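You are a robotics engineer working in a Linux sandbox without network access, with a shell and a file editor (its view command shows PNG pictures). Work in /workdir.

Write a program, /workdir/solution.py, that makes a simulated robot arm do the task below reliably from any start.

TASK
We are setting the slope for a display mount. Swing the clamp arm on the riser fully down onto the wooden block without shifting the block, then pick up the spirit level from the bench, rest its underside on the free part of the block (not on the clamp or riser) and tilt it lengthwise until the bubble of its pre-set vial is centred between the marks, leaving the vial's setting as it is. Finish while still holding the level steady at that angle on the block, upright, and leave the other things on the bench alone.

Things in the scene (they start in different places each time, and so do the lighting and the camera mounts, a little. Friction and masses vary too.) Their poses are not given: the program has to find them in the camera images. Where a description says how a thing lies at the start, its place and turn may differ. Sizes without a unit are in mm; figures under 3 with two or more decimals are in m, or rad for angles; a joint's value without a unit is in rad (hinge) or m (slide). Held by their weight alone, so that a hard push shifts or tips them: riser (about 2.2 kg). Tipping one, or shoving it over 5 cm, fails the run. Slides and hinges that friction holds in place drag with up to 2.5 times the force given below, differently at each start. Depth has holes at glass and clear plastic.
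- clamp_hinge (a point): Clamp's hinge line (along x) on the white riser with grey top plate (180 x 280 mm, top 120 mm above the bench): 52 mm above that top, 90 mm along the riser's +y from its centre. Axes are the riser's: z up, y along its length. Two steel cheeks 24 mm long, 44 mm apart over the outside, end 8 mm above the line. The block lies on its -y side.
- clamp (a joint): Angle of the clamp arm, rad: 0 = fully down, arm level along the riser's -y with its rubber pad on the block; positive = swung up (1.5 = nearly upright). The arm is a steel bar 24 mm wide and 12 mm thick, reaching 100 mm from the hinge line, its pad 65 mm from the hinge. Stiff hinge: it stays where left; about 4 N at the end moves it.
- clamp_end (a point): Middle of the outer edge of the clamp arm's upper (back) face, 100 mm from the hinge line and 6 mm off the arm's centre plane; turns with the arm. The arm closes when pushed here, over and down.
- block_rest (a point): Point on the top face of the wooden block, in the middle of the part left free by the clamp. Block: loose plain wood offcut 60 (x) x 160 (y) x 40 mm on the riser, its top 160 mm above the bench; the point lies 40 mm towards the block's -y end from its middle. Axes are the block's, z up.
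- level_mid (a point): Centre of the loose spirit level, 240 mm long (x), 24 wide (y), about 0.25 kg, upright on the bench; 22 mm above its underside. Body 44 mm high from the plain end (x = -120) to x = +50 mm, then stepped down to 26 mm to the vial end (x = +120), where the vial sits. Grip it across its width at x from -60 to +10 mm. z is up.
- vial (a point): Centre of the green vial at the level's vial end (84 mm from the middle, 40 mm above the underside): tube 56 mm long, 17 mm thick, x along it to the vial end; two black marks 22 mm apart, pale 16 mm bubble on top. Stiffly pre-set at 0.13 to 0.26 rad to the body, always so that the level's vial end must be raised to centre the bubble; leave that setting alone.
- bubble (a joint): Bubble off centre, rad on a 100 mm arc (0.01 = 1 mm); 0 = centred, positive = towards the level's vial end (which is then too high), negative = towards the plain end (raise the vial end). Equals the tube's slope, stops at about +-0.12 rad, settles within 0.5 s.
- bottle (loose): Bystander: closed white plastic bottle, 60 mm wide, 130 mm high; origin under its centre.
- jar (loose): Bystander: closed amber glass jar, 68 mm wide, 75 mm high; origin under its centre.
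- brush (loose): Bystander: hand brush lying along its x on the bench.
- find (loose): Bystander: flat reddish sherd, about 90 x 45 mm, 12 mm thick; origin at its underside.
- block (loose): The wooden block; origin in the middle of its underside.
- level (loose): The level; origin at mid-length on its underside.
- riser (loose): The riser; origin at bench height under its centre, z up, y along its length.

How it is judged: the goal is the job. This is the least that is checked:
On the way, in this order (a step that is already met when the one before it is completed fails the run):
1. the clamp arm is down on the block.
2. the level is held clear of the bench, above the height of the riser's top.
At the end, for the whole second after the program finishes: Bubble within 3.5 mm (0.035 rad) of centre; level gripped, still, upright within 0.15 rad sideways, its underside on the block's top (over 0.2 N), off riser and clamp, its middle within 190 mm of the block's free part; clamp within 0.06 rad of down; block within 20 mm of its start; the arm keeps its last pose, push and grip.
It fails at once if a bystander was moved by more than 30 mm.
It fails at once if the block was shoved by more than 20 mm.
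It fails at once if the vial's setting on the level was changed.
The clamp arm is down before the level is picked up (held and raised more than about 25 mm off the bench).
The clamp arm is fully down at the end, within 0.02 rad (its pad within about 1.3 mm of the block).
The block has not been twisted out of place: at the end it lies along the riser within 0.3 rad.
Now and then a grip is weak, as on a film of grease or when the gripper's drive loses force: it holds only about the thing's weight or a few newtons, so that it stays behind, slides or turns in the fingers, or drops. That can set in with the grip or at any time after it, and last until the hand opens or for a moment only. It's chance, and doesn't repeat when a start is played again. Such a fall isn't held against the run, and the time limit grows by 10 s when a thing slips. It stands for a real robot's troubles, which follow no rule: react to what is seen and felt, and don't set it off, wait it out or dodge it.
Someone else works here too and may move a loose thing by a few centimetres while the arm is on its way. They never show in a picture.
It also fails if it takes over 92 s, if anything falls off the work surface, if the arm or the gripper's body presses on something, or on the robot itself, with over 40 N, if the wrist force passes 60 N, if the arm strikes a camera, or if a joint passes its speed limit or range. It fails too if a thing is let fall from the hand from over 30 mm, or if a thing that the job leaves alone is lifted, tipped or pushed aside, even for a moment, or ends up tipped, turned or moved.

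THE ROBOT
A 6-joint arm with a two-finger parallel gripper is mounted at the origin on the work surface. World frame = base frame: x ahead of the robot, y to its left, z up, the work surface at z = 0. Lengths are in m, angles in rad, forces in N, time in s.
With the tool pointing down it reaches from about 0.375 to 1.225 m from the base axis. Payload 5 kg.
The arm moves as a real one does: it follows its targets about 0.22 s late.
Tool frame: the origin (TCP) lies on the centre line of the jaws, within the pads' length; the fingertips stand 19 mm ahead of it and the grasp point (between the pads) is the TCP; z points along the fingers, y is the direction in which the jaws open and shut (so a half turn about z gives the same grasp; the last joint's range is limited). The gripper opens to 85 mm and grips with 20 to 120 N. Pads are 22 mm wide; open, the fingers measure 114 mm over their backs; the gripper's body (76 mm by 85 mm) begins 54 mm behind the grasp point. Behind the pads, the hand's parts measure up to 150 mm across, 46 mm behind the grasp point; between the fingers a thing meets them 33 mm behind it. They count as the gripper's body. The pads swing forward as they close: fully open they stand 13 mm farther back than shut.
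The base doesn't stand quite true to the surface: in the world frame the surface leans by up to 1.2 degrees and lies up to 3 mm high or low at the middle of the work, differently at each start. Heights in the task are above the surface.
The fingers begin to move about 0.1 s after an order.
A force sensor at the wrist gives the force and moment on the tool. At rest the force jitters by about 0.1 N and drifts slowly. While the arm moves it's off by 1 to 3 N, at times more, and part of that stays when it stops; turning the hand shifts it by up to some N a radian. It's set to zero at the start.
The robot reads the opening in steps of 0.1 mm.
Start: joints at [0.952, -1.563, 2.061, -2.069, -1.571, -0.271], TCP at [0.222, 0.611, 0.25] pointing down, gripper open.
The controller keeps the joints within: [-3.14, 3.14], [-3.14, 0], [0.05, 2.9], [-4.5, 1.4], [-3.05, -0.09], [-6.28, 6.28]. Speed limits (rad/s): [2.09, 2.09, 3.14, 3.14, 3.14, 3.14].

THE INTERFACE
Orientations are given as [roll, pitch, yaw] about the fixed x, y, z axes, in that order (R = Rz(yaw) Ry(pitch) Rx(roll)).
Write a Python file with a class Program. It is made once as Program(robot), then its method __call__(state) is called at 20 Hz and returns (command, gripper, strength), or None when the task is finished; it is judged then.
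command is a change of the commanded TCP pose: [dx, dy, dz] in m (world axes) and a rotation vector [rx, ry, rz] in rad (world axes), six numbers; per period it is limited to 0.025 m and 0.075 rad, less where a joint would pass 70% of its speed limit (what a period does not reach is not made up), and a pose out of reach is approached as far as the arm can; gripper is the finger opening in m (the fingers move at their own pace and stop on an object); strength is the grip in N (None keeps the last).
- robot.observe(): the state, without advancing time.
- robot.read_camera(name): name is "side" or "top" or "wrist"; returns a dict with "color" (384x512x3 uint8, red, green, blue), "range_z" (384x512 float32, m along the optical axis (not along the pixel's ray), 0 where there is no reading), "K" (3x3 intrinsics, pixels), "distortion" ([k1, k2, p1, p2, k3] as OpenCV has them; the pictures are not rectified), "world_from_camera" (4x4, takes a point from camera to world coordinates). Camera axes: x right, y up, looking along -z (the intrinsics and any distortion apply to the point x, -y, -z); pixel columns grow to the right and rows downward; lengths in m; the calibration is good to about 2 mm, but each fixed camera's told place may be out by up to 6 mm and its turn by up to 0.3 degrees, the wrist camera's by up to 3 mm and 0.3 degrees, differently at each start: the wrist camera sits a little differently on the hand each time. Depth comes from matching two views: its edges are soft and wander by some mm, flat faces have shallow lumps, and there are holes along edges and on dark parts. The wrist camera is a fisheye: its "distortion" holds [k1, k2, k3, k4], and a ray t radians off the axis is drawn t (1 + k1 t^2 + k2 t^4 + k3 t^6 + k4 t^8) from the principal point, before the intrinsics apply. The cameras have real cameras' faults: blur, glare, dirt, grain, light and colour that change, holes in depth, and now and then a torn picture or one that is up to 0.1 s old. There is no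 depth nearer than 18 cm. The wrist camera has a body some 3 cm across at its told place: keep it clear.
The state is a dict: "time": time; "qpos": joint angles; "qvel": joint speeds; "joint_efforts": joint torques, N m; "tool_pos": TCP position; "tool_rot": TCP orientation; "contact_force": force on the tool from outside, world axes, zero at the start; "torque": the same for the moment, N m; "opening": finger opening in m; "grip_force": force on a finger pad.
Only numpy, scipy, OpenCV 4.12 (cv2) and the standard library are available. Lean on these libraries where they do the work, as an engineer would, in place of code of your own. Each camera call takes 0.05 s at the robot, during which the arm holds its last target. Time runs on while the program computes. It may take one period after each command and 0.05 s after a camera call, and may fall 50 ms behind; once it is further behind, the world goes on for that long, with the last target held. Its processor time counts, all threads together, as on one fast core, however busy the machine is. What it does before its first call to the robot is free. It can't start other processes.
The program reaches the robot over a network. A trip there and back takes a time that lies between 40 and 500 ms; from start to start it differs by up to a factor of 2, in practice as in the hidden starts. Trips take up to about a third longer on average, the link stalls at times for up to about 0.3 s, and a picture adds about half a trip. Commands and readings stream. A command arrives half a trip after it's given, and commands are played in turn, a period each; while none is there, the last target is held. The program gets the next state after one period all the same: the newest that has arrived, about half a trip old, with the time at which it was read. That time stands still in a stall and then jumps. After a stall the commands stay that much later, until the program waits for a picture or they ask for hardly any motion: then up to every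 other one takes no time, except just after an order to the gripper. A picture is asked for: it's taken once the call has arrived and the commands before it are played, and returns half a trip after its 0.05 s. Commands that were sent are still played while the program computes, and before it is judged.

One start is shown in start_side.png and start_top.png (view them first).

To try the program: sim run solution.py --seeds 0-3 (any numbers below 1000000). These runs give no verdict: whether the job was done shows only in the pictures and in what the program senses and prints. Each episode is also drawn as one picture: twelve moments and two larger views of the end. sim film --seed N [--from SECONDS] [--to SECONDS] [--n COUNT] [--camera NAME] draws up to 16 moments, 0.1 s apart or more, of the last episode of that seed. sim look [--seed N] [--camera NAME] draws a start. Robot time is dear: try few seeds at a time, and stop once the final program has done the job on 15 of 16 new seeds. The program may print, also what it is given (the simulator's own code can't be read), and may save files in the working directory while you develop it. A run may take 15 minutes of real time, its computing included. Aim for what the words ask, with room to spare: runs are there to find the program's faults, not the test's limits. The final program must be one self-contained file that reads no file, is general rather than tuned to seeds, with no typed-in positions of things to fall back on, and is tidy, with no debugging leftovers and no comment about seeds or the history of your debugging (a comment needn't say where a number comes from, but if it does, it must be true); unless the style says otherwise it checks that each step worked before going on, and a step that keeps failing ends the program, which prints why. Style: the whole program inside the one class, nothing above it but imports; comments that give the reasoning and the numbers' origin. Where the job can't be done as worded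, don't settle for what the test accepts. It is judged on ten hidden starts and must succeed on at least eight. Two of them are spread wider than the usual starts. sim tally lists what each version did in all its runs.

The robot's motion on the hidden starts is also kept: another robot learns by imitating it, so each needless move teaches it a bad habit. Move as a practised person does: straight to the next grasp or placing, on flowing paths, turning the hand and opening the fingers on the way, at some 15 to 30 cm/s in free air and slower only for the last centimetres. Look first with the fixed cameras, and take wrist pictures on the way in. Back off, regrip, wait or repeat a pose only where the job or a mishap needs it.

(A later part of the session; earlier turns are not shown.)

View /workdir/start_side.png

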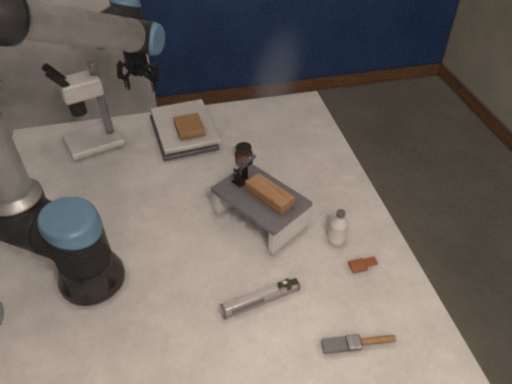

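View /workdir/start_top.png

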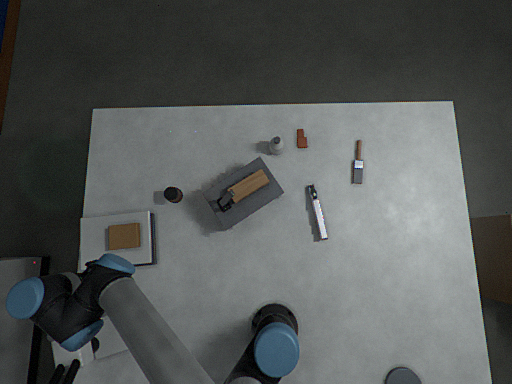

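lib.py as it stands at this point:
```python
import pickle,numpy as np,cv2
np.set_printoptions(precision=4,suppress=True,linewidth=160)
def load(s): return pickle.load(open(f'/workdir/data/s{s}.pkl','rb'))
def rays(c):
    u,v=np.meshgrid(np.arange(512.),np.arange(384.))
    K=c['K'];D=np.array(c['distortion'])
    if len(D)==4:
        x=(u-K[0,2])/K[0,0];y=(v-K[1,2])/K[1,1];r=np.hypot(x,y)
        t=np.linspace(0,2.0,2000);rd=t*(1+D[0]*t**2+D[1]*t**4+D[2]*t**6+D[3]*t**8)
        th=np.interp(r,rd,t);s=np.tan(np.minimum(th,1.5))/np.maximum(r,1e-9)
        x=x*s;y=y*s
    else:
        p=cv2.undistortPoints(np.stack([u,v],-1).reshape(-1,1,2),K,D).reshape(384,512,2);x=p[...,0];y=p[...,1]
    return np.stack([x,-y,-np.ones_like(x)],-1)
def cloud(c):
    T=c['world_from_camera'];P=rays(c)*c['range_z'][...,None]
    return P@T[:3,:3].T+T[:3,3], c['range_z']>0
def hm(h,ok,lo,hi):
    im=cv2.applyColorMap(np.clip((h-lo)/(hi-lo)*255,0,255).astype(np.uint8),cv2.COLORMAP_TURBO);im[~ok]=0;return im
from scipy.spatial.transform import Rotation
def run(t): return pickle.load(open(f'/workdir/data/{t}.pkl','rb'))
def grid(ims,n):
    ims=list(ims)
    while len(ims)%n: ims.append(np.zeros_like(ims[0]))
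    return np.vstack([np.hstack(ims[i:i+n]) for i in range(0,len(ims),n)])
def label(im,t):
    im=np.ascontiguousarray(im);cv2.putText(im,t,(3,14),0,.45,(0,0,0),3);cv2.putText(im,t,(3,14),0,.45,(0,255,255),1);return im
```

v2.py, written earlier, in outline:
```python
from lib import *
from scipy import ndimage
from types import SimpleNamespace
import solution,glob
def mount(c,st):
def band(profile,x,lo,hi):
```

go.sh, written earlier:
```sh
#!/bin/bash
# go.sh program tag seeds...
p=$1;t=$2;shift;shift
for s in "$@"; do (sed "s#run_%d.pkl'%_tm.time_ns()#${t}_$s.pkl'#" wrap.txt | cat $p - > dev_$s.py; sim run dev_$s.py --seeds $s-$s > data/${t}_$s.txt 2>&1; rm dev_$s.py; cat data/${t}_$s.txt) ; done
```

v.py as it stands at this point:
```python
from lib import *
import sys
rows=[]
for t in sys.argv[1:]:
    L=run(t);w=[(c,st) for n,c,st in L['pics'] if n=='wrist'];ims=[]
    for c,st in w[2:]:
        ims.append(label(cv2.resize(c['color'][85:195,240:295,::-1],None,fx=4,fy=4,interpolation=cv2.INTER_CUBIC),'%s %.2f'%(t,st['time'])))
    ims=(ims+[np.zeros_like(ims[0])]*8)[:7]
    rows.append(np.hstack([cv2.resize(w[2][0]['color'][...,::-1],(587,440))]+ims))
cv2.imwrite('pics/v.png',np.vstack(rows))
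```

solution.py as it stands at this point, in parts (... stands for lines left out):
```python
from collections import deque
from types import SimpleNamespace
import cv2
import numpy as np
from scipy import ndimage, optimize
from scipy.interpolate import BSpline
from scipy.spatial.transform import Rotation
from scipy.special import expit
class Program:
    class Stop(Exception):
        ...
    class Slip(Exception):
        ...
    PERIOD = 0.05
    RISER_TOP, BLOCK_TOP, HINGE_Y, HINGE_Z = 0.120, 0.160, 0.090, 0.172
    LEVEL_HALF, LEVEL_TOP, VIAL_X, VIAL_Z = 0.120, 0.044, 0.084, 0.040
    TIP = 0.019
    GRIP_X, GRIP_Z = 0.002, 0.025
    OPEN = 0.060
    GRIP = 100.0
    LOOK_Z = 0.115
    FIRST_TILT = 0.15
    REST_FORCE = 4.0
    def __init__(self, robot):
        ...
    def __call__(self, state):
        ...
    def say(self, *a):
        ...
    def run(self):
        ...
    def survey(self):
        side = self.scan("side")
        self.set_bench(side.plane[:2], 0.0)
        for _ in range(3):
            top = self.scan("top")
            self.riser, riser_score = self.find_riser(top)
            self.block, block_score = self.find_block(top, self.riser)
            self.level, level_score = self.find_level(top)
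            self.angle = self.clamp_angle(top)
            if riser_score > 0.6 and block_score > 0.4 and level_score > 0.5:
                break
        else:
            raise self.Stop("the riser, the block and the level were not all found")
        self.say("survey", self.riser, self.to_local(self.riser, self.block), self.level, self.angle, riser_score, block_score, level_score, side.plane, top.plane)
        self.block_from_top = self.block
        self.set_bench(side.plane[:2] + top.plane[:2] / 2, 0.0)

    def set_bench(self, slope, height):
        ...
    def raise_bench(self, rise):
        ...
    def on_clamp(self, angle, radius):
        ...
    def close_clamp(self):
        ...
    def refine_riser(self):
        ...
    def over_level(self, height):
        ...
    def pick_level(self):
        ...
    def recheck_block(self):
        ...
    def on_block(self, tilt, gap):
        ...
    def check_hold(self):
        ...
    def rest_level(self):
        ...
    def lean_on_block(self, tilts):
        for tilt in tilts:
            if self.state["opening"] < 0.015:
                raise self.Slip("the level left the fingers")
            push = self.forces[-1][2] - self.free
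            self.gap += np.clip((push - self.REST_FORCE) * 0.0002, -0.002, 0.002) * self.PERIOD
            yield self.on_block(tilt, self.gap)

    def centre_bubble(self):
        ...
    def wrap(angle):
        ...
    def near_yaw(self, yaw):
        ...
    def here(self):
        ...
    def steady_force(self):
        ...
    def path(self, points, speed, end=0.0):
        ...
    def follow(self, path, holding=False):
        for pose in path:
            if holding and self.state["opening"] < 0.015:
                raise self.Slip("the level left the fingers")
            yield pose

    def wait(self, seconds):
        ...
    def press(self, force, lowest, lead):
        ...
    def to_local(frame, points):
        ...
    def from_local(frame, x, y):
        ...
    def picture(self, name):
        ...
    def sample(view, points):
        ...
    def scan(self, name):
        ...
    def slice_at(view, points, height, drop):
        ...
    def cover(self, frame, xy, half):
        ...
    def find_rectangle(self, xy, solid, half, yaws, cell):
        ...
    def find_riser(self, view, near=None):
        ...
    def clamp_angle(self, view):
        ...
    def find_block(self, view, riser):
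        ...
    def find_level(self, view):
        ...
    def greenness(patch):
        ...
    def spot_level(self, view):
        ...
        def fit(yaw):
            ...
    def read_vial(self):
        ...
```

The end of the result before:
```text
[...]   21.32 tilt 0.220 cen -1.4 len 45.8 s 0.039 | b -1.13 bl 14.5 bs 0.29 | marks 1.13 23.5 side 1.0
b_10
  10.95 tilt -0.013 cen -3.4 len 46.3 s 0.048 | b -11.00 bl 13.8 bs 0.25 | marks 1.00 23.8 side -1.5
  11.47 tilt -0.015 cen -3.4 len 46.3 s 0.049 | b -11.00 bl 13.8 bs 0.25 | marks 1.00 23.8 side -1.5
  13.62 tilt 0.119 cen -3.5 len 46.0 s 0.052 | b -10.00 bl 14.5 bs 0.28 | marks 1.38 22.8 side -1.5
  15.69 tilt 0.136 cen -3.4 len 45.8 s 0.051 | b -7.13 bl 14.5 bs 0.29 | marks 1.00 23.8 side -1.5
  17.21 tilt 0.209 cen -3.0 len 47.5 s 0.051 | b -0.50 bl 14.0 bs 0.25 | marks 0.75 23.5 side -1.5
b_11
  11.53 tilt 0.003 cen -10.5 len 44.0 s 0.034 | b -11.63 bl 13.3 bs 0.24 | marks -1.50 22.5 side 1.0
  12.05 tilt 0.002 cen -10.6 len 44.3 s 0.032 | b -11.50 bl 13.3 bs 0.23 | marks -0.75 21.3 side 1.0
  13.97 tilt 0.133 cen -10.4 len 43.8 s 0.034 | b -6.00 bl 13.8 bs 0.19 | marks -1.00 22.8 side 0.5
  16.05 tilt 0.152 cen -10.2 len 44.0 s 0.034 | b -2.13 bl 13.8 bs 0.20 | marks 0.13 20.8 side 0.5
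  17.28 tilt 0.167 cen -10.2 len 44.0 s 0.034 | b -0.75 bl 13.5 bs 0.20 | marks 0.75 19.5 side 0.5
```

```bash
cd /workdir; cat > v3.py <<'E'
from lib import *
from scipy import ndimage
import solution,time
class R:
    def read_camera(s,n): return s.c
    def observe(s): return s.st
r=R();P=solution.Program(r);P.rays['x']=0
ims=[]
for t in [f'b_{s}' for s in range(12)]:
    L=run(t);A=L['attrs'];P.lean=A['lean'];P.origin=A['origin'];w=[(c,st) for n,c,st in L['pics'] if n=='wrist' and .05<st['opening']<.07]
    import v2
    g=[(c,st) for n,c,st in L['pics'] if n=='wrist' and .02<st['opening']<.025][0];cen=v2.read(g[0],v2.mount(*g))[0]
    for r.c,r.st in w:
        view=P.scan('wrist');lv=A['level'];cell=.001;t0=time.process_time()
        across,along=np.meshgrid(np.arange(-.09,.09,cell),np.arange(-.03,.2,cell))
        places=np.dstack([*P.from_local(lv,along,across),np.full_like(along,.046)]);patch=P.sample(view,places)
        lg=np.log(patch+20);pale=(lg[...,0]+lg[...,2])/2-P.greenness(patch)
        y,x=np.meshgrid(np.arange(-.018,.0181,cell),np.arange(-.04,.0401,cell))
        tm=np.where((abs(y)<.0105)&(abs(x)<.032),0,.6);tm[np.hypot((x+.012)/.007,y/.005)<1]=1.5
        m=cv2.matchTemplate(pale,cv2.GaussianBlur(tm.astype(np.float32),(0,0),1.5),cv2.TM_CCOEFF_NORMED)
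        _,sc,_,(j,i)=cv2.minMaxLoc(m);m2=m.copy();m2[max(0,i-8):i+9,max(0,j-8):j+9]=0
        print(t,'%.2f %.2f'%(sc,m2.max()),'x %.1f y %.1f'%((along[i+40,0]-.084)*1e3,across[0,j+18]*1e3),'inhand %.1f'%(cen*1e3),'%.3f'%(time.process_time()-t0))
    ims.append(cv2.normalize(pale,None,0,255,cv2.NORM_MINMAX).astype(np.uint8))
cv2.imwrite('pics/v.png',cv2.resize(grid(ims,6),None,fx=1.5,fy=1.5))
E
python3 v3.py
```

View /workdir/pics/v.png

```text
b_0 0.76 0.46 x -1.0 y -1.0 inhand -1.6 0.010
b_1 0.86 0.45 x -1.0 y -2.0 inhand -1.5 0.007
b_2 0.80 0.42 x -2.0 y -2.0 inhand -2.1 0.006
b_2 0.80 0.42 x -1.0 y -2.0 inhand -2.1 0.006
b_3 0.75 0.40 x -1.0 y 0.0 inhand -2.0 0.007
b_3 0.82 0.43 x -1.0 y -1.0 inhand -2.0 0.009
b_4 0.80 0.44 x -1.0 y -2.0 inhand -2.6 0.007
b_5 0.79 0.41 x -9.0 y -1.0 inhand -10.5 0.007
b_6 0.75 0.42 x -8.0 y -1.0 inhand -9.9 0.007
b_7 0.79 0.43 x -1.0 y 1.0 inhand -1.5 0.007
b_8 0.84 0.45 x -1.0 y -2.0 inhand -2.1 0.008
b_8 0.82 0.42 x 0.0 y -2.0 inhand -2.1 0.007
b_9 0.83 0.39 x 1.0 y -2.0 inhand -1.5 0.008
b_9 0.83 0.43 x 0.0 y -2.0 inhand -1.5 0.008
b_10 0.85 0.41 x -1.0 y 0.0 inhand -3.4 0.006
b_11 0.75 0.41 x -10.0 y 0.0 inhand -10.5 0.007
```

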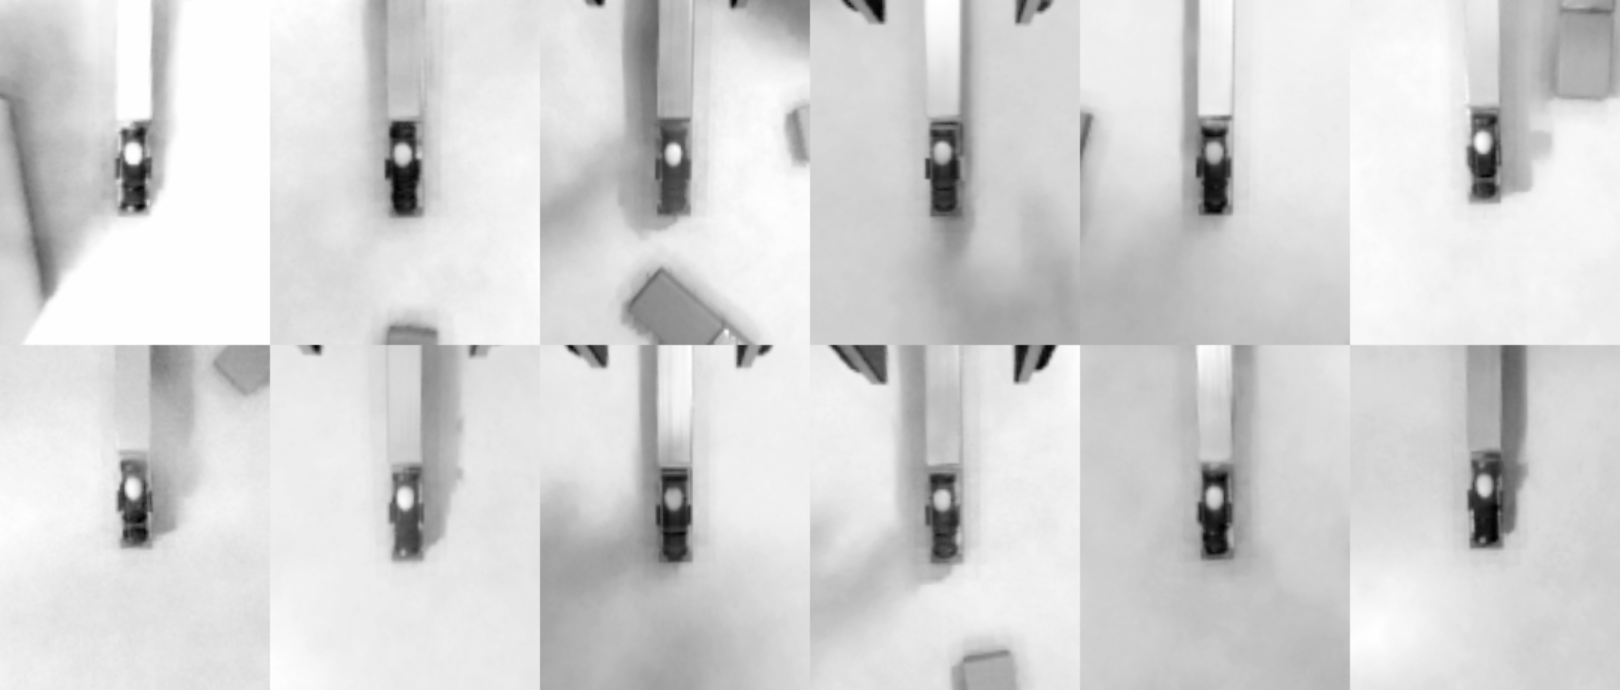

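```bash
cd /workdir; cp solution.py old1.py; cat > solution.py <<'E'
from collections import deque
from types import SimpleNamespace

import cv2
import numpy as np
from scipy import ndimage, optimize
from scipy.interpolate import BSpline
from scipy.spatial.transform import Rotation
from scipy.special import expit


class Program:
    """Close the clamp, pick up the level, rest its plain end on the block and centre the bubble.

    The job is one generator that yields a hand pose per period. A pose is
    [x, y, z, yaw, tilt, roll] in the bench frame (z = height above the leaning surface), with the
    fingers pointing down at tilt 0; tilt raises the hand's +x side, which carries the camera.
    Things that lie flat are "frames" [x, y, yaw].
    """

    class Stop(Exception):
        """The job cannot go on."""

    class Mishap(Exception):
        """A step went wrong and can be tried again."""

    PERIOD = 0.05

    # Sizes from the task.
    RISER_HALF, RISER_TOP = np.array([0.090, 0.140]), 0.120
    BLOCK_HALF, BLOCK_TOP, REST_Y = np.array([0.030, 0.080]), 0.160, -0.040
    HINGE_Y, HINGE_Z, BAR_HALF = 0.090, 0.172, 0.006
    LEVEL_HALF, LEVEL_TOP, STEP_X = np.array([0.120, 0.012]), 0.044, 0.050
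    VIAL_X, VIAL_Z, VIAL_RADIUS, VIAL_SLOPE = 0.084, 0.040, 0.008, 0.195  # slope: mid of its range
    FINGERTIP = 0.019

    # The level is held at its middle, where it balances and the camera hangs over the vial, with
    # the fingertips 6 mm off the bench.
    GRIP_Z = 0.025
    GRIP, LIGHT_GRIP = 100.0, 20.0
    OPEN = 0.060  # 18 mm of play on each side, yet narrow enough between neighbours
    LOOK_Z = 0.100  # as late a look as still gives depth, which needs 18 cm to the camera
    CRUISE_Z = 0.250  # the level's underside then passes 45 mm over the closed clamp
    FIRST_TILT = 0.15  # for any setting of 0.13 to 0.26 the bubble is then off its stops
    REST_FORCE = 4.0  # well above the sensor's drift, and far too little to shift the block

    def __init__(self, robot):
        self.robot = robot
        self.rays = {}
        self.lean, self.origin = Rotation.identity(), np.zeros(3)
        self.opening, self.strength = 0.085, 40.0
        self.upward_forces = deque(maxlen=5)
        self.state = self.sent = self.pose = None
        self.speed = 0.0
        self.job = self.run()

    def __call__(self, state):
        self.sense(state)
        if self.sent is None:
            self.sent = np.array(state["tool_pos"]), Rotation.from_euler("xyz", state["tool_rot"])
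        try:
            pose = np.array(next(self.job), float)
        except StopIteration:
            return None
        except self.Stop as reason:
            print("Stopped:", reason)
            return None
        self.speed = np.linalg.norm(pose[:3] - self.pose[:3]) / self.PERIOD
        self.pose = pose
        place = self.lean.apply(pose[:3]) + self.origin
        turn = self.lean * Rotation.from_euler("xyz", [np.pi + pose[5], -pose[4], pose[3]])
        command = np.r_[place - self.sent[0], (turn * self.sent[1].inv()).as_rotvec()]
        self.sent = place, turn
        return command, self.opening, self.strength

    # ------------------------------------------------------------------ the job

    def run(self):
        self.survey()
        yield from self.close_clamp()
        get_ready = self.reach_level
        for _ in range(6):
            try:
                yield from get_ready()
                yield from self.grip_level()
                yield from self.carry_level()
                yield from self.centre_bubble()
                return
            except self.Mishap as mishap:
                print(f"At {self.state['time']:.1f} s: {mishap}")
                get_ready = self.put_back if self.holding() else self.search_level
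        raise self.Stop("the level could not be brought to rest on the block in six tries")

    def survey(self):
        """Find the bench's lean and the things on it with the fixed cameras."""
        side = self.scan("side")
        self.set_bench(side.plane[:2], np.zeros(2))
        for _ in range(4):
            top = self.scan("top")
            self.riser = self.find_riser(top)
            if self.riser is not None:
                self.block, self.level = self.find_block(top, self.riser), self.find_level(top)
                if self.block is not None and self.level is not None:
                    break
        else:
            raise self.Stop("the riser, the block and the level were not all found")
        self.block_from_top = self.block
        self.clamp = self.clamp_angle(top, np.pi / 2)
        # The top view gives what is left of the side view's lean; half of that is their mean.
        # For height the base is the better witness: 3 mm at the work, against 6 mm and more.
        self.set_bench(side.plane[:2] + top.plane[:2] / 2, (self.riser[:2] + self.level[:2]) / 2)

    def on_clamp(self, angle, radius):
        """The pose that puts the shut fingertips' leading edge on the clamp arm's back."""
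        y = self.HINGE_Y - radius * np.cos(angle) + self.BAR_HALF * np.sin(angle)
        z = self.HINGE_Z + radius * np.sin(angle) + self.BAR_HALF * np.cos(angle)
        finger = 0.0075  # about one fingertip's thickness
        return self.hand_over(self.riser, 0, y + finger, z + self.FINGERTIP)

    def before_clamp(self):
        """The pose behind and above the clamp from which the wrist camera sees the riser."""
        return self.hand_over(self.riser, -0.02, self.HINGE_Y + 0.05, 0.335)

    def close_clamp(self):
        """Push the arm over and down with the shut fingers, until it is felt to stop."""
        self.opening = 0.0
        for attempt in range(3):
            look = self.before_clamp()
            via = self.pose.copy() if attempt else 0.6 * self.pose + 0.4 * look
            via[2] = look[2] + 0.015
            yield from self.path([via, look], [0.30, 0.08])
            self.refine_riser()
            free = self.steady_force()
            # The arc starts 2 cm behind the arm and ends 4 mm short of down. It spirals inwards,
            # so that the fingers' friction holds the riser down instead of tipping it.
            arc = [self.on_clamp(angle, radius) for angle, radius in
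                   zip(np.linspace(self.clamp + 0.25, 0.05, 9), np.linspace(0.092, 0.080, 9))]
            down = self.on_clamp(0.0, 0.080)[2]
            try:
                yield from self.follow(self.path(arc, [0.18] + [0.11] * 7 + [0.01]))
                yield from self.catch_up()
                # The stiffest hinge takes 13 N at this radius, so 19 N is the pad on the block.
                # Fingers that missed the arm would find the block only 18 mm further down.
                stopped = yield from self.press(free + 19.0, down - 0.008)
                if stopped and self.height() < down + 0.008:
                    self.raise_bench(self.height() - down)  # a touch is truer than any picture
                    return
            except self.Mishap as mishap:
                print(f"At {self.state['time']:.1f} s: {mishap}")
        raise self.Stop("the clamp arm was not felt to come down on the block in three tries")

    def refine_riser(self):
        """Improve on the fixed cameras, which may be a centimetre out, from close by."""
        view = self.scan("wrist")
        riser = self.find_riser(view, self.riser)
        if riser is not None:
            self.block = np.r_[self.from_local(riser, *self.to_local(self.riser, self.block)),
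                               self.block[2] + riser[2] - self.riser[2]]
            self.riser = riser
            self.clamp = self.clamp_angle(view, self.clamp)
            # The camera's height and the base's are each good to 3 mm: meet half way.
            self.raise_bench(np.clip(view.plane @ [*riser[:2], 1] / 2, -0.003, 0.003))

    def over_level(self, height):
        return self.hand_over(self.level, 0, 0, height)

    def arch(self, goal):
        """Way points up, over everything on the bench, and down to the goal."""
        if np.hypot(*(goal - self.pose)[:2]) < 0.04 and abs(goal[3] - self.pose[3]) < 0.3:
            return [goal]
        up, over = self.pose.copy(), goal.copy()
        up[2], over[2] = max(up[2], self.CRUISE_Z), max(over[2], self.CRUISE_Z)
        # A way point half way up keeps the path upright until it is clear of the neighbours.
        rise = [(self.pose + up) / 2] if self.pose[2] < self.BLOCK_TOP else []
        sink = [(over + goal) / 2] if goal[2] < self.LOOK_Z else []
        return [*rise, up, over, *sink, goal]

    def reach_level(self):
        """Bring the open fingers around the level, with a last look in case it was moved."""
        for _ in range(3):
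            way = self.arch(self.over_level(self.LOOK_Z))
            path = self.path(way, [0.30] * (len(way) - 1) + [0.08])
            yield from path[:8]  # the fingers open only once they are off the clamp
            self.opening = self.OPEN
            yield from self.follow(path[8:])
            expected = self.level
            self.spot_level()
            # The descent can take up a shift of some centimetres; more needs a new approach.
            if np.hypot(*(self.level - expected)[:2]) < 0.045:
                way = [self.over_level(0.085), self.over_level(self.GRIP_Z)]
                yield from self.follow(self.path(way, [0.15, 0.0]))
                return
        raise self.Mishap("the level was never where it was last seen")

    def grip_level(self):
        """Shut the fingers, and note how the vial lies in the hand."""
        yield from self.wait(0.1)  # the fingers answer 0.1 s sooner than the arm arrives
        self.opening, self.strength = 0.0, self.GRIP
        yield self.pose
        self.recheck_block()  # while the fingers close
        for _ in range(16):
            if self.firm():
                break
            yield self.pose
        if not self.holding():
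            raise self.Mishap("the fingers did not shut on the level's width")
        self.tube = None
        if not self.firm():
            raise self.Mishap("the grip is weak")
        self.softened = False
        for _ in range(3):
            view = self.picture("wrist")
            # The arm is at rest, so this picture tells where the camera sits on the hand.
            hand = (self.lean.inv() * Rotation.from_euler("xyz", self.state["tool_rot"])).inv()
            self.mount = hand.apply(view.eye - self.place()), hand.as_matrix() @ view.axes
            # Flat on the bench the bubble must lie at its stop, which proves the reading.
            vial = self.read_vial(view, (0.042, 0.051))
            if abs(vial.bubble + 0.12) < 0.025:
                self.tube = vial
                return
        raise self.Mishap("the vial cannot be read")

    def recheck_block(self):
        """Follow the block if it has been moved since the top camera first saw it."""
        view = self.scan("top")
        riser = self.find_riser(view, self.riser)
        block = None if riser is None else self.find_block(view, riser)
        if block is not None and np.hypot(*(block - self.block_from_top)[:2]) > 0.010:
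            self.block, self.block_from_top = self.block + block - self.block_from_top, block

    def on_block(self, tilt, gap):
        """The pose that holds the plain end's lower edge a gap above the block's free part."""
        reach = self.LEVEL_HALF[0] - self.tube.centre
        out = reach * np.cos(tilt) - self.GRIP_Z * np.sin(tilt)
        up = reach * np.sin(tilt) + self.GRIP_Z * np.cos(tilt)
        return np.r_[self.from_local(self.rest, out, 0), self.BLOCK_TOP + up + gap,
                     self.rest[2], tilt, 0]

    def carry_level(self):
        """Carry the level, tilting it on the way, until its plain end rests on the block."""
        # The level may point up to 100 degrees either way from the block's free end without
        # coming near the clamp. Take the least turn that keeps the hand well within reach.
        spot = self.from_local(self.block, 0, self.REST_Y)
        yaws = self.near_yaw(self.block[2] - np.pi / 2 + np.linspace(-1.75, 1.75, 71))
        radii = np.hypot(*self.from_local([*spot, yaws], self.LEVEL_HALF[0], 0))
        self.rest = np.r_[spot, yaws[np.argmin(abs(yaws - self.pose[3]) + 10 * (radii < 0.43))]]

        way = self.arch(self.on_block(self.FIRST_TILT, 0.004))
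        path = self.path(way, [0.25] * (len(way) - 1) + [0.005])
        lifted = np.argmax(path[:, 2] > self.GRIP_Z + 0.08)
        sinking = np.flatnonzero(path[:, 2] > path[-1, 2] + 0.03)[-1]
        for pose in self.follow(path[:lifted], laden=True):
            if not self.firm():
                raise self.Mishap("the grip weakened on lifting")
            yield pose
        yield from self.follow(path[lifted:sinking], laden=True)
        if self.softened:
            self.read_bubble()  # raises if the level has slipped, before it can strike the block
        yield from self.follow(path[sinking:], laden=True)
        yield from self.catch_up()
        self.free = self.steady_force()
        if self.free > 4.0:  # with the level's weight in the hand it should be negative
            raise self.Mishap("the level met something too early")
        self.tilt, self.gap = self.FIRST_TILT, 0.0
        yield from self.touch_block()

    def touch_block(self):
        """Lower until the block bears on the level. In a weak grip it turns and never does."""
        contact = self.on_block(self.tilt, 0.0)[2]
        if not (yield from self.press(self.free + 2.5, contact + self.gap - 0.008, laden=True)):
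            raise self.Mishap("the level does not bear on the block")
        self.gap = self.height() - contact - 0.0005  # at about 5 N/mm, near the resting force
        yield from self.lean_on_block([self.tilt] * 6)

    def lean_on_block(self, tilts):
        """Turn about the resting edge while the height keeps the push on the block light."""
        for self.tilt in tilts:
            self.check_hand(laden=True)
            excess = self.upward_forces[-1] - self.free - self.REST_FORCE
            # 0.2 mm/s per N at 5 N/mm settles in a second, safely slower than the arm's lag.
            self.gap += 0.0002 * np.clip(excess, -10, 10) * self.PERIOD
            yield self.on_block(self.tilt, self.gap)

    def centre_bubble(self):
        """Tilt by the bubble's offset until it is within 1 mm and the level bears firmly."""
        for _ in range(8):
            bubble = self.read_bubble()
            push = min(self.steady_force(), self.upward_forces[-1]) - self.free
            if push < 1.5:
                yield from self.touch_block()
            elif abs(bubble) < 0.01 and push < 2 * self.REST_FORCE:
                print(f"Done: bubble {100 * bubble:+.1f} mm, {push:.1f} N on the block")
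                return
            elif not 0.05 < self.tilt - bubble < 0.35:
                raise self.Mishap("the bubble asks for a tilt that no setting explains")
            else:
                phase = np.linspace(0, np.pi, 5 + int(abs(bubble) / 0.01))
                tilts = self.tilt - bubble * (1 - np.cos(phase)) / 2
                # Then 0.7 s at that tilt, for the arm's lag and the bubble's settling.
                yield from self.lean_on_block(np.r_[tilts, np.full(14, tilts[-1])])
        raise self.Mishap("the bubble does not settle between the marks")

    # ------------------------------------------------------------------ mishaps

    def put_back(self):
        """Stand the level where it came from and open the fingers around it, for a new grip."""
        sag = 0.0
        if self.tube is not None:
            # The vial's size tells how far it has moved from its 104 mm below the camera. If the
            # level has turned, an end has gone 120/84 times as far.
            vial = self.read_vial(self.picture("wrist"), (0.034, 0.070))
            sag = 1.45 * 0.104 * abs(self.tube.length / vial.length - 1)
            if vial.contrast < 0.4 * self.tube.contrast:
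                sag = 0.05  # not seen: allow for a turn until the level meets the palm
        if self.pose[2] > self.GRIP_Z + 0.002:
            way = self.arch(self.over_level(min(self.pose[2], self.GRIP_Z + sag + 0.005)))
            yield from self.follow(self.path(way, [0.20] * (len(way) - 1) + [0.005]), laden=True)
            yield from self.catch_up()
            free = min(self.steady_force(), 0.0)
            if (yield from self.press(free + 3.0, self.GRIP_Z, laden=True)):
                self.strength = self.LIGHT_GRIP  # so that the bench can turn it flat
                yield from self.press(free + 12.0, self.GRIP_Z, laden=True)
        self.opening = self.OPEN
        yield from self.wait(0.5)
        vial = self.find_vial(self.picture("wrist"))
        if vial is None:
            raise self.Mishap("the level is not between the fingers after setting it down")
        self.level[:2] = self.from_local([*vial, self.level[2]], -self.VIAL_X, 0)
        yield from self.follow(self.path([self.over_level(self.GRIP_Z)], [0.0]))

    def search_level(self):
        """Find a level that has left the hand, and reach for it again."""
        self.opening = self.OPEN
        yield from self.wait(0.3)  # it must come to rest
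        if np.hypot(*(self.pose - self.level)[:2]) < 0.03:
            try:
                return (yield from self.reach_level())  # most likely it just stayed behind
            except self.Mishap:
                pass
        for name in ("top", "side", None, "top", "side"):
            if name is None:  # the arm may be hiding it
                way = self.arch(self.before_clamp())
                yield from self.path(way, [0.30] * (len(way) - 1) + [0.0])
            elif (level := self.find_level(self.scan(name))) is not None:
                self.level = level
                return (yield from self.reach_level())
        raise self.Stop("the level has fallen and is not standing upright on the bench")

    # ------------------------------------------------------------------ feeling and moving

    def sense(self, state):
        self.fresh = self.state is None or state["time"] > self.state["time"]
        self.state = state
        self.upward_forces.append(self.lean.inv().apply(state["contact_force"])[2])

    def steady_force(self):
        return np.median(self.upward_forces)

    def place(self):
        return self.lean.inv().apply(self.state["tool_pos"] - self.origin)

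    def height(self):
        return self.place()[2]

    def holding(self):
        return abs(self.state["opening"] - 2 * self.LEVEL_HALF[1]) < 0.005

    def firm(self):
        """A sound grip reads within 3% of the order; grease or a failing drive lowers it."""
        return self.state["grip_force"] > 0.9 * self.GRIP

    def check_hand(self, laden):
        if self.upward_forces[-1] > 35.0:
            self.pose = np.r_[self.place() + [0, 0, 0.003], self.pose[3:]]
            self.speed = 0.0
            raise self.Mishap("the hand ran into something")
        if laden:
            self.softened |= not self.firm()
            if not self.holding():
                raise self.Mishap("the level left the fingers")

    def set_bench(self, slope, middle):
        """Lean the bench frame by the slopes along x and y, about a point at the base's height."""
        self.lean = Rotation.from_rotvec([slope[1], -slope[0], 0])
        self.origin = np.r_[middle, 0] - self.lean.apply(np.r_[middle, 0])
        back = self.lean.inv()
        roll, pitch, yaw = (back * self.sent[1]).as_euler("xyz")
        self.pose = np.r_[back.apply(self.sent[0] - self.origin), yaw, -pitch,
                          roll % (2 * np.pi) - np.pi]

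    def raise_bench(self, rise):
        self.origin = self.origin + self.lean.apply([0, 0, rise])
        self.pose[2] -= rise

    def near_yaw(self, yaw):
        """The same heading by the least turn that leaves the last joint 1 rad for the base's."""
        yaw = self.pose[3] + (yaw - self.pose[3] + np.pi) % (2 * np.pi) - np.pi
        return np.where(abs(yaw) > 5.2, yaw - np.sign(yaw) * 2 * np.pi, yaw)

    def hand_over(self, frame, x, y, z):
        return np.r_[self.from_local(frame, x, y), z, self.near_yaw(frame[2]), 0, 0]

    def path(self, way, speeds):
        """One pose per period along a spline that rounds the way points and ends at the last.

        Each way point has a speed limit; the last is the speed at which the path ends.
        """
        points = np.array([self.pose, *way])
        degree = min(2, len(way))
        knots = np.r_[[0] * degree, np.linspace(0, 1, len(points) - degree + 1), [1] * degree]
        phase = np.linspace(0, 1, 200)
        curve = BSpline(knots, points, degree)(phase)
        radii = np.hypot(curve[:, 0], curve[:, 1])
        nearest = min(0.41, radii[0], radii[-1])  # the arm reaches no nearer than 0.375
        curve[:, :2] *= np.maximum(1, nearest / radii)[:, None]

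        cruise = speeds[:-1] or [0.20]
        limit = BSpline(knots, [cruise[0], *cruise, cruise[-1]], degree)(phase) if degree > 1 \
            else np.full(len(phase), cruise[0])
        # Turning counts as distance where it takes longer; 1.3 rad/s is within a period's limit.
        steps = np.diff(curve, axis=0)
        lengths = np.maximum(np.linalg.norm(steps[:, :3], axis=1),
                             np.linalg.norm(steps[:, 3:], axis=1) * limit[1:] / 1.3) + 1e-9
        gone = np.r_[0, np.cumsum(lengths)]
        limit[[0, -1]] = min(self.speed, limit[0]), speeds[-1]
        pace = np.sqrt(limit ** 2 + 2 * 0.6 * abs(gone - gone[:, None])).min(axis=1)  # 0.6 m/s^2
        times = np.r_[0, np.cumsum(2 * lengths / (pace[1:] + pace[:-1]))]
        ticks = np.linspace(0, times[-1], int(times[-1] / self.PERIOD) + 2)[1:]
        return np.column_stack([np.interp(ticks, times, column) for column in curve.T])

    def follow(self, path, laden=False):
        for pose in path:
            self.check_hand(laden)
            yield pose

    def wait(self, seconds):
        for _ in range(round(seconds / self.PERIOD)):
            yield self.pose

    def catch_up(self):
        """Let the lagging arm cover its last millimetres, so that the force reads true."""
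        for _ in range(20):
            if np.linalg.norm(self.place() - self.pose[:3]) < 0.004:
                return
            yield self.pose

    def press(self, force, lowest, laden=False):
        """Creep down until the force is felt (True) or the hand is at its lowest (False).

        Contacts are as stiff as 15 N/mm and are felt 0.3 s late. So the target moves at 6 mm/s,
        stays within 3 mm of the hand, and halts while the link stalls.
        """
        for _ in range(300):
            if self.upward_forces[-1] > force:
                return True
            self.check_hand(laden)
            if self.height() < lowest:
                break
            pose = self.pose.copy()
            if self.fresh:
                pose[2] = np.clip(self.height() - 0.003, pose[2] - 0.006 * self.PERIOD, pose[2])
            yield pose
        return False

    # ------------------------------------------------------------------ seeing

    @staticmethod
    def to_local(frame, points):
        c, s = np.cos(frame[2]), np.sin(frame[2])
        return (points[..., :2] - frame[:2]) @ np.array([[c, -s], [s, c]])

    @staticmethod
    def from_local(frame, x, y):
        c, s = np.cos(frame[2]), np.sin(frame[2])
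        return np.array([frame[0] + c * x - s * y, frame[1] + s * x + c * y])

    def picture(self, name):
        """A picture with the camera's place and its OpenCV axes in the bench frame."""
        shot = self.robot.read_camera(name)
        self.sense(self.robot.observe())
        pose, back = shot["world_from_camera"], self.lean.inv()
        return SimpleNamespace(
            fisheye=name == "wrist", color=shot["color"], depth=shot["range_z"], K=shot["K"],
            lens=np.array(shot["distortion"], float), eye=back.apply(pose[:3, 3] - self.origin),
            axes=back.as_matrix() @ pose[:3, :3] * [1, -1, -1])

    def scan(self, name):
        """A picture with its points, levelled on the bench as this picture sees it.

        The levelling takes out the camera's errors in height and tilt.
        """
        view = self.picture(name)
        if name not in self.rays:
            rows, columns = np.indices(view.depth.shape, float)
            pixels = np.dstack([columns, rows]).reshape(-1, 1, 2)
            flat = (cv2.fisheye if view.fisheye else cv2).undistortPoints(pixels, view.K, view.lens)
            self.rays[name] = np.c_[flat[:, 0], np.ones(len(flat))]
        known = np.flatnonzero(view.depth)
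        points = self.rays[name][known] * view.depth.ravel()[known, None] @ view.axes.T + view.eye
        x, y, z = points.T
        # Only what is ahead of the base and within reach, from the bench to the clamp's top.
        points = points[(x > 0.15) & (x * x + y * y < 1.1 ** 2) & (z > -0.05) & (z < 0.3)]
        few = points[::1 + len(points) // 4000]
        terms, miss = np.c_[few[:, :2], np.ones(len(few))], few[:, 2]
        for band in (0.03, 0.015, 0.008, 0.008):
            near = abs(miss) < band
            view.plane = np.linalg.lstsq(terms[near], few[near, 2], rcond=None)[0]
            miss = few[:, 2] - terms @ view.plane
        points[:, 2] -= points[:, :2] @ view.plane[:2] + view.plane[2]
        view.eye[2] -= view.eye[:2] @ view.plane[:2] + view.plane[2]
        view.axes[2] -= view.plane[:2] @ view.axes[:2]
        view.points = points
        return view

    @staticmethod
    def colours(view, places):
        """Log colours at a grid of places, so that contrasts do not depend on the light."""
        local = ((places - view.eye) @ np.linalg.inv(view.axes).T).reshape(-1, 1, 3)
        if view.fisheye:
            flat = local[..., :2] / np.maximum(local[..., 2:], 1e-3)
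            pixels = cv2.fisheye.distortPoints(flat, view.K, view.lens)
        else:
            pixels = cv2.projectPoints(local, np.zeros(3), np.zeros(3), view.K, view.lens)[0]
        pixels = pixels.reshape(*places.shape[:2], 2).astype(np.float32)
        patch = cv2.remap(view.color, pixels, None, cv2.INTER_LINEAR,
                          borderMode=cv2.BORDER_REPLICATE)
        red, green, blue = np.log(patch.astype(np.float32) + 20).transpose(2, 0, 1)  # 20: grain
        pale = (red + blue) / 2
        return pale, green - pale

    @staticmethod
    def section(view, points, height, slack):
        """Where each ray crosses a height, and whether it ends there (+1) or goes on (-1)."""
        along = np.minimum(1, (view.eye[2] - height) / (view.eye[2] - points[:, 2]))
        xy = view.eye[:2] + (points[:, :2] - view.eye[:2]) * along[:, None]
        return xy, np.where(points[:, 2] > height - slack, 1.0, -1.0)

    def cover(self, frame, xy, half):
        """1 inside a rectangle and 0 outside, with edges as soft as those of the depth."""
        return expit((half - abs(self.to_local(frame, xy))) / 0.003).prod(axis=-1)

    def find_rectangle(self, xy, solid, half, yaws, cell, least):
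        """The frame of a solid rectangle with a free rim, or None. A perfect one scores 1."""
        if len(xy) < 100:
            return None
        corner = xy.min(axis=0)
        index = ((xy - corner) / cell).astype(int)
        shape = index.max(axis=0) + 1
        votes = np.bincount(np.ravel_multi_index(index.T, shape), solid, shape.prod())
        votes = np.sign(votes).reshape(shape).astype(np.float32)
        rim = 0.02
        size = int((np.hypot(*half) + rim) / cell)
        grid = (np.indices((2 * size + 1,) * 2).transpose(1, 2, 0) - size) * cell
        frame = None
        for yaw in yaws:
            outside = (abs(self.to_local([0, 0, yaw], grid)) - half).max(axis=-1)
            inner, outer = outside < 0, (outside >= 0) & (outside < rim)
            kernel = (inner / inner.sum() - outer / outer.sum()).astype(np.float32) / 2
            scores = cv2.filter2D(votes, -1, kernel, borderType=cv2.BORDER_CONSTANT)
            _, score, _, (j, i) = cv2.minMaxLoc(scores)
            if score > least:
                least, frame = score, np.r_[corner + (np.array([i, j]) + 0.5) * cell, yaw]
        if frame is None:
            return None
        edge = np.flatnonzero(abs((abs(self.to_local(frame, xy)) - half).max(axis=1)) < rim)
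        edge = edge[::1 + len(edge) // 2500]
        xy, solid = xy[edge], solid[edge]
        return optimize.least_squares(lambda f: 2 * self.cover(f, xy, half) - 1 - solid, frame,
                                      x_scale=[0.01, 0.01, 0.1], ftol=1e-3, max_nfev=12).x

    def find_riser(self, view, near=None):
        """The riser's top plate, anywhere or near a known frame."""
        points, yaws = view.points, np.arange(0, np.pi, 0.1)
        if near is not None:
            points = points[(abs(self.to_local(near, points)) < self.RISER_HALF + 0.12).all(axis=1)]
            yaws = near[2] + np.linspace(-0.3, 0.3, 7)
        riser = self.find_rectangle(*self.section(view, points, self.RISER_TOP, 0.02),
                                    self.RISER_HALF, yaws, 0.01, 0.55)
        if riser is not None and near is None:  # the clamp stands on the +y half
            local = self.to_local(riser, points)
            tall = (points[:, 2] > self.HINGE_Z) & (abs(local) < self.RISER_HALF).all(axis=1)
            if local[tall, 1].sum() < 0:
                riser[2] -= np.pi
        return riser

    def clamp_angle(self, view, otherwise):
        """The arm's angle from its back. Stray depth lies below it, hence the upper quartile."""
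        x, y = self.to_local(self.riser, view.points).T
        out, up = self.HINGE_Y - y, view.points[:, 2] - self.HINGE_Z
        radius = np.hypot(out, up)
        arm = (abs(x) < 0.02) & (up > 0) & (radius > 0.045) & (radius < 0.11)
        if arm.sum() < 20:
            return otherwise
        return np.percentile(np.arctan2(up[arm], out[arm]) - self.BAR_HALF / radius[arm], 75)

    def find_block(self, view, riser):
        """The block, from the part of it that the clamp does not blur."""
        local = self.to_local(riser, view.points)
        points = view.points[(abs(local) < self.RISER_HALF).all(axis=1) & (local[:, 1] < 0.02)
                             & (view.points[:, 2] < self.HINGE_Z)]
        return self.find_rectangle(*self.section(view, points, self.BLOCK_TOP, 0.017),
                                   self.BLOCK_HALF, riser[2] + np.linspace(-0.2, 0.2, 5),
                                   0.005, 0.45)

    def find_level(self, view):
        """The level in a fixed view: a ridge of its size, darker at the vial's end."""
        off_riser = (abs(self.to_local(self.riser, view.points)) > self.RISER_HALF + 0.01).any(axis=1)
        points = view.points[off_riser & (view.points[:, 2] < self.LEVEL_TOP + 0.02)]
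        level = self.find_rectangle(*self.section(view, points, self.LEVEL_TOP, self.LEVEL_TOP / 2),
                                    self.LEVEL_HALF, np.arange(0, np.pi, 0.1), 0.007, 0.55)
        if level is not None:
            x, y = np.meshgrid(self.VIAL_X + np.linspace(-0.025, 0.025, 20),
                               np.linspace(-self.VIAL_RADIUS, self.VIAL_RADIUS, 5))
            ends = [np.dstack([*self.from_local(level, end * x, y), np.full_like(x, self.LEVEL_TOP)])
                    for end in (1, -1)]
            ahead, behind = (np.percentile(self.colours(view, end)[0], 30) for end in ends)
            if ahead > behind:
                level[2] -= np.pi
        return level

    def find_vial(self, view):
        """The vial's place on the bench, within 7 cm of where it is expected, or None.

        A smudge on the lens can wash out the green, so the pattern is mainly one of shade: a dark
        bar on a lighter ground, with the pale bubble at its stop 12 mm towards the plain end.
        """
        cell = 0.001
        y, x = np.meshgrid(np.arange(-90, 91) * cell, self.VIAL_X + np.arange(-110, 111) * cell)
        places = np.dstack([*self.from_local(self.level, x, y),
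                            np.full_like(x, self.VIAL_Z + 0.75 * self.VIAL_RADIUS)])
        pale, green = self.colours(view, places)
        y, x = np.meshgrid(np.arange(-18, 19), np.arange(-40, 41))
        pattern = np.where((abs(x) < 32) & (abs(y) < 11), 0.0, 0.6).astype(np.float32)
        pattern[np.hypot((x + 12) / 7, y / 5) < 1] = 1.5
        scores = cv2.matchTemplate(pale - green, cv2.GaussianBlur(pattern, (0, 0), 1.5),
                                   cv2.TM_CCOEFF_NORMED)
        _, score, _, (j, i) = cv2.minMaxLoc(scores)
        return places[i + 40, j + 18, :2] if score > 0.55 else None  # the vial scores about 0.8

    def spot_level(self):
        """Update the level's frame from the wrist: its place by the vial, its yaw by the body."""
        for _ in range(3):
            view = self.scan("wrist")
            if (vial := self.find_vial(view)) is not None:
                break
        else:
            raise self.Mishap("the wrist camera does not find the vial")
        half = np.array([(self.LEVEL_HALF[0] + self.STEP_X) / 2, self.LEVEL_HALF[1]])

        def body(yaw):
            return np.r_[self.from_local([*vial, yaw], self.STEP_X - half[0] - self.VIAL_X, 0), yaw]

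        near = (abs(self.to_local(body(self.level[2]), view.points)) < [0.12, 0.09]).all(axis=1)
        points = view.points[near & (view.points[:, 2] < self.LEVEL_TOP + 0.015)]
        xy, solid = self.section(view, points, self.LEVEL_TOP, 0.011)
        yaws = self.level[2] + np.linspace(-0.3, 0.3, 41)
        scores = [self.cover(body(yaw), xy, half) @ solid for yaw in yaws]
        # The body fills some 500 pixels; if glare has left few with depth, keep the known yaw.
        yaw = yaws[np.argmax(scores)] if max(scores) > 100 else self.level[2]
        self.level = np.r_[self.from_local([*vial, yaw], -self.VIAL_X, 0), yaw]

    @staticmethod
    def find_band(x, profile, widths):
        """Middle, width and contrast of the best rise and fall that are so far apart."""
        slope = ndimage.gaussian_filter1d(profile, 0.001 / (x[1] - x[0]), order=1)
        apart = x - x[:, None]
        scores = np.outer(slope.clip(0), (-slope).clip(0))
        scores[(apart < widths[0]) | (apart > widths[1])] = -1
        rise, fall = np.unravel_index(scores.argmax(), scores.shape)
        return (x[rise] + x[fall]) / 2, x[fall] - x[rise], np.sqrt(scores[rise, fall])

    def read_vial(self, view, lengths, tube=None):
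        """Measure the gripped vial along the top of its tube, unless the tube's place is given.

        The marks are too thin to show in every light, but they lie evenly between the end caps,
        so the middle of the green stands in for theirs.
        """
        view.eye, view.axes = self.mount
        x = np.arange(-0.05, 0.05, 0.00025)
        across, along = np.meshgrid(np.arange(-0.02, 0.02, 0.0005), x)
        c, s = np.cos(self.VIAL_SLOPE), np.sin(self.VIAL_SLOPE)
        pale, green = self.colours(view, np.dstack([
            self.VIAL_X + along * c + self.VIAL_RADIUS * s, across,
            self.GRIP_Z - self.VIAL_Z + along * s - self.VIAL_RADIUS * c]))
        axis = 14 + ndimage.uniform_filter1d(green.mean(axis=0), 28)[14:-14].argmax()
        if tube is None:
            centre, length, contrast = self.find_band(
                x, green[:, axis - 10:axis + 11].mean(axis=1), lengths)
        else:
            centre, length, contrast = tube.centre, tube.length, tube.contrast
        inside = abs(x - centre) < length / 2
        middle, _, clarity = self.find_band(x[inside], pale[inside, axis - 6:axis + 7].mean(axis=1),
                                            (0.24 * length, 0.40 * length))
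        # Measured by tilting from stop to stop: the green is 0.475 rad of the bubble's travel
        # long, and from this side the bubble's zero shows 0.5 mm beyond its middle.
        return SimpleNamespace(centre=centre, length=length, contrast=contrast, clarity=clarity,
                               bubble=(middle - centre - 0.0005) / length * 0.475)

    def read_bubble(self):
        """The bubble's offset in rad, from a picture that shows the level still as gripped."""
        tube = self.tube
        for _ in range(3):
            view = self.picture("wrist")
            vial = self.read_vial(view, (0.8 * tube.length, 1.2 * tube.length))
            # Light changes the tube's length by up to 4%; 8% is 8 mm nearer or further.
            if abs(vial.length / tube.length - 1) > 0.08 or abs(vial.centre - tube.centre) > 0.003:
                if self.softened:
                    continue
                vial = self.read_vial(view, None, tube)  # the grip never gave: blame the picture
            if vial.clarity > 0.3 * tube.clarity:
                return vial.bubble
        raise self.Mishap("the level has slipped in the fingers, or its bubble cannot be seen")
E
./go.sh solution.py c 7 & ./go.sh solution.py c 9 & ./go.sh solution.py c 6; wait
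```

```text
seed 7: ran (18.61 s, 0.08 s of it while the program computed)
  peaks (forces smoothed over 0.04 s; joint_speed as a share of its limit): {'wrist_N': 32.58, 'joint_speed': 0.37}
  printed:
    Done: bubble +0.1 mm, 4.2 N on the block
seed 7 drawn, picture: /workdir/pics/film_28_7.png
1 run
seed 9: ran (18.03 s, 0.15 s of it while the program computed)
  peaks (forces smoothed over 0.04 s; joint_speed as a share of its limit): {'wrist_N': 35.18, 'joint_speed': 0.26}; upsets: ['level was moved 22 mm at 8.6 s']
  printed:
    Done: bubble +0.4 mm, 4.1 N on the block
seed 9 drawn, picture: /workdir/pics/film_26_9.png
1 run
seed 6: ran (17.47 s, 0.14 s of it while the program computed)
  peaks (forces smoothed over 0.04 s; joint_speed as a share of its limit): {'wrist_N': 33.91, 'joint_speed': 0.32}
  printed:
    Done: bubble +0.1 mm, 4.2 N on the block
seed 6 drawn, picture: /workdir/pics/film_27_6.png
1 run
```

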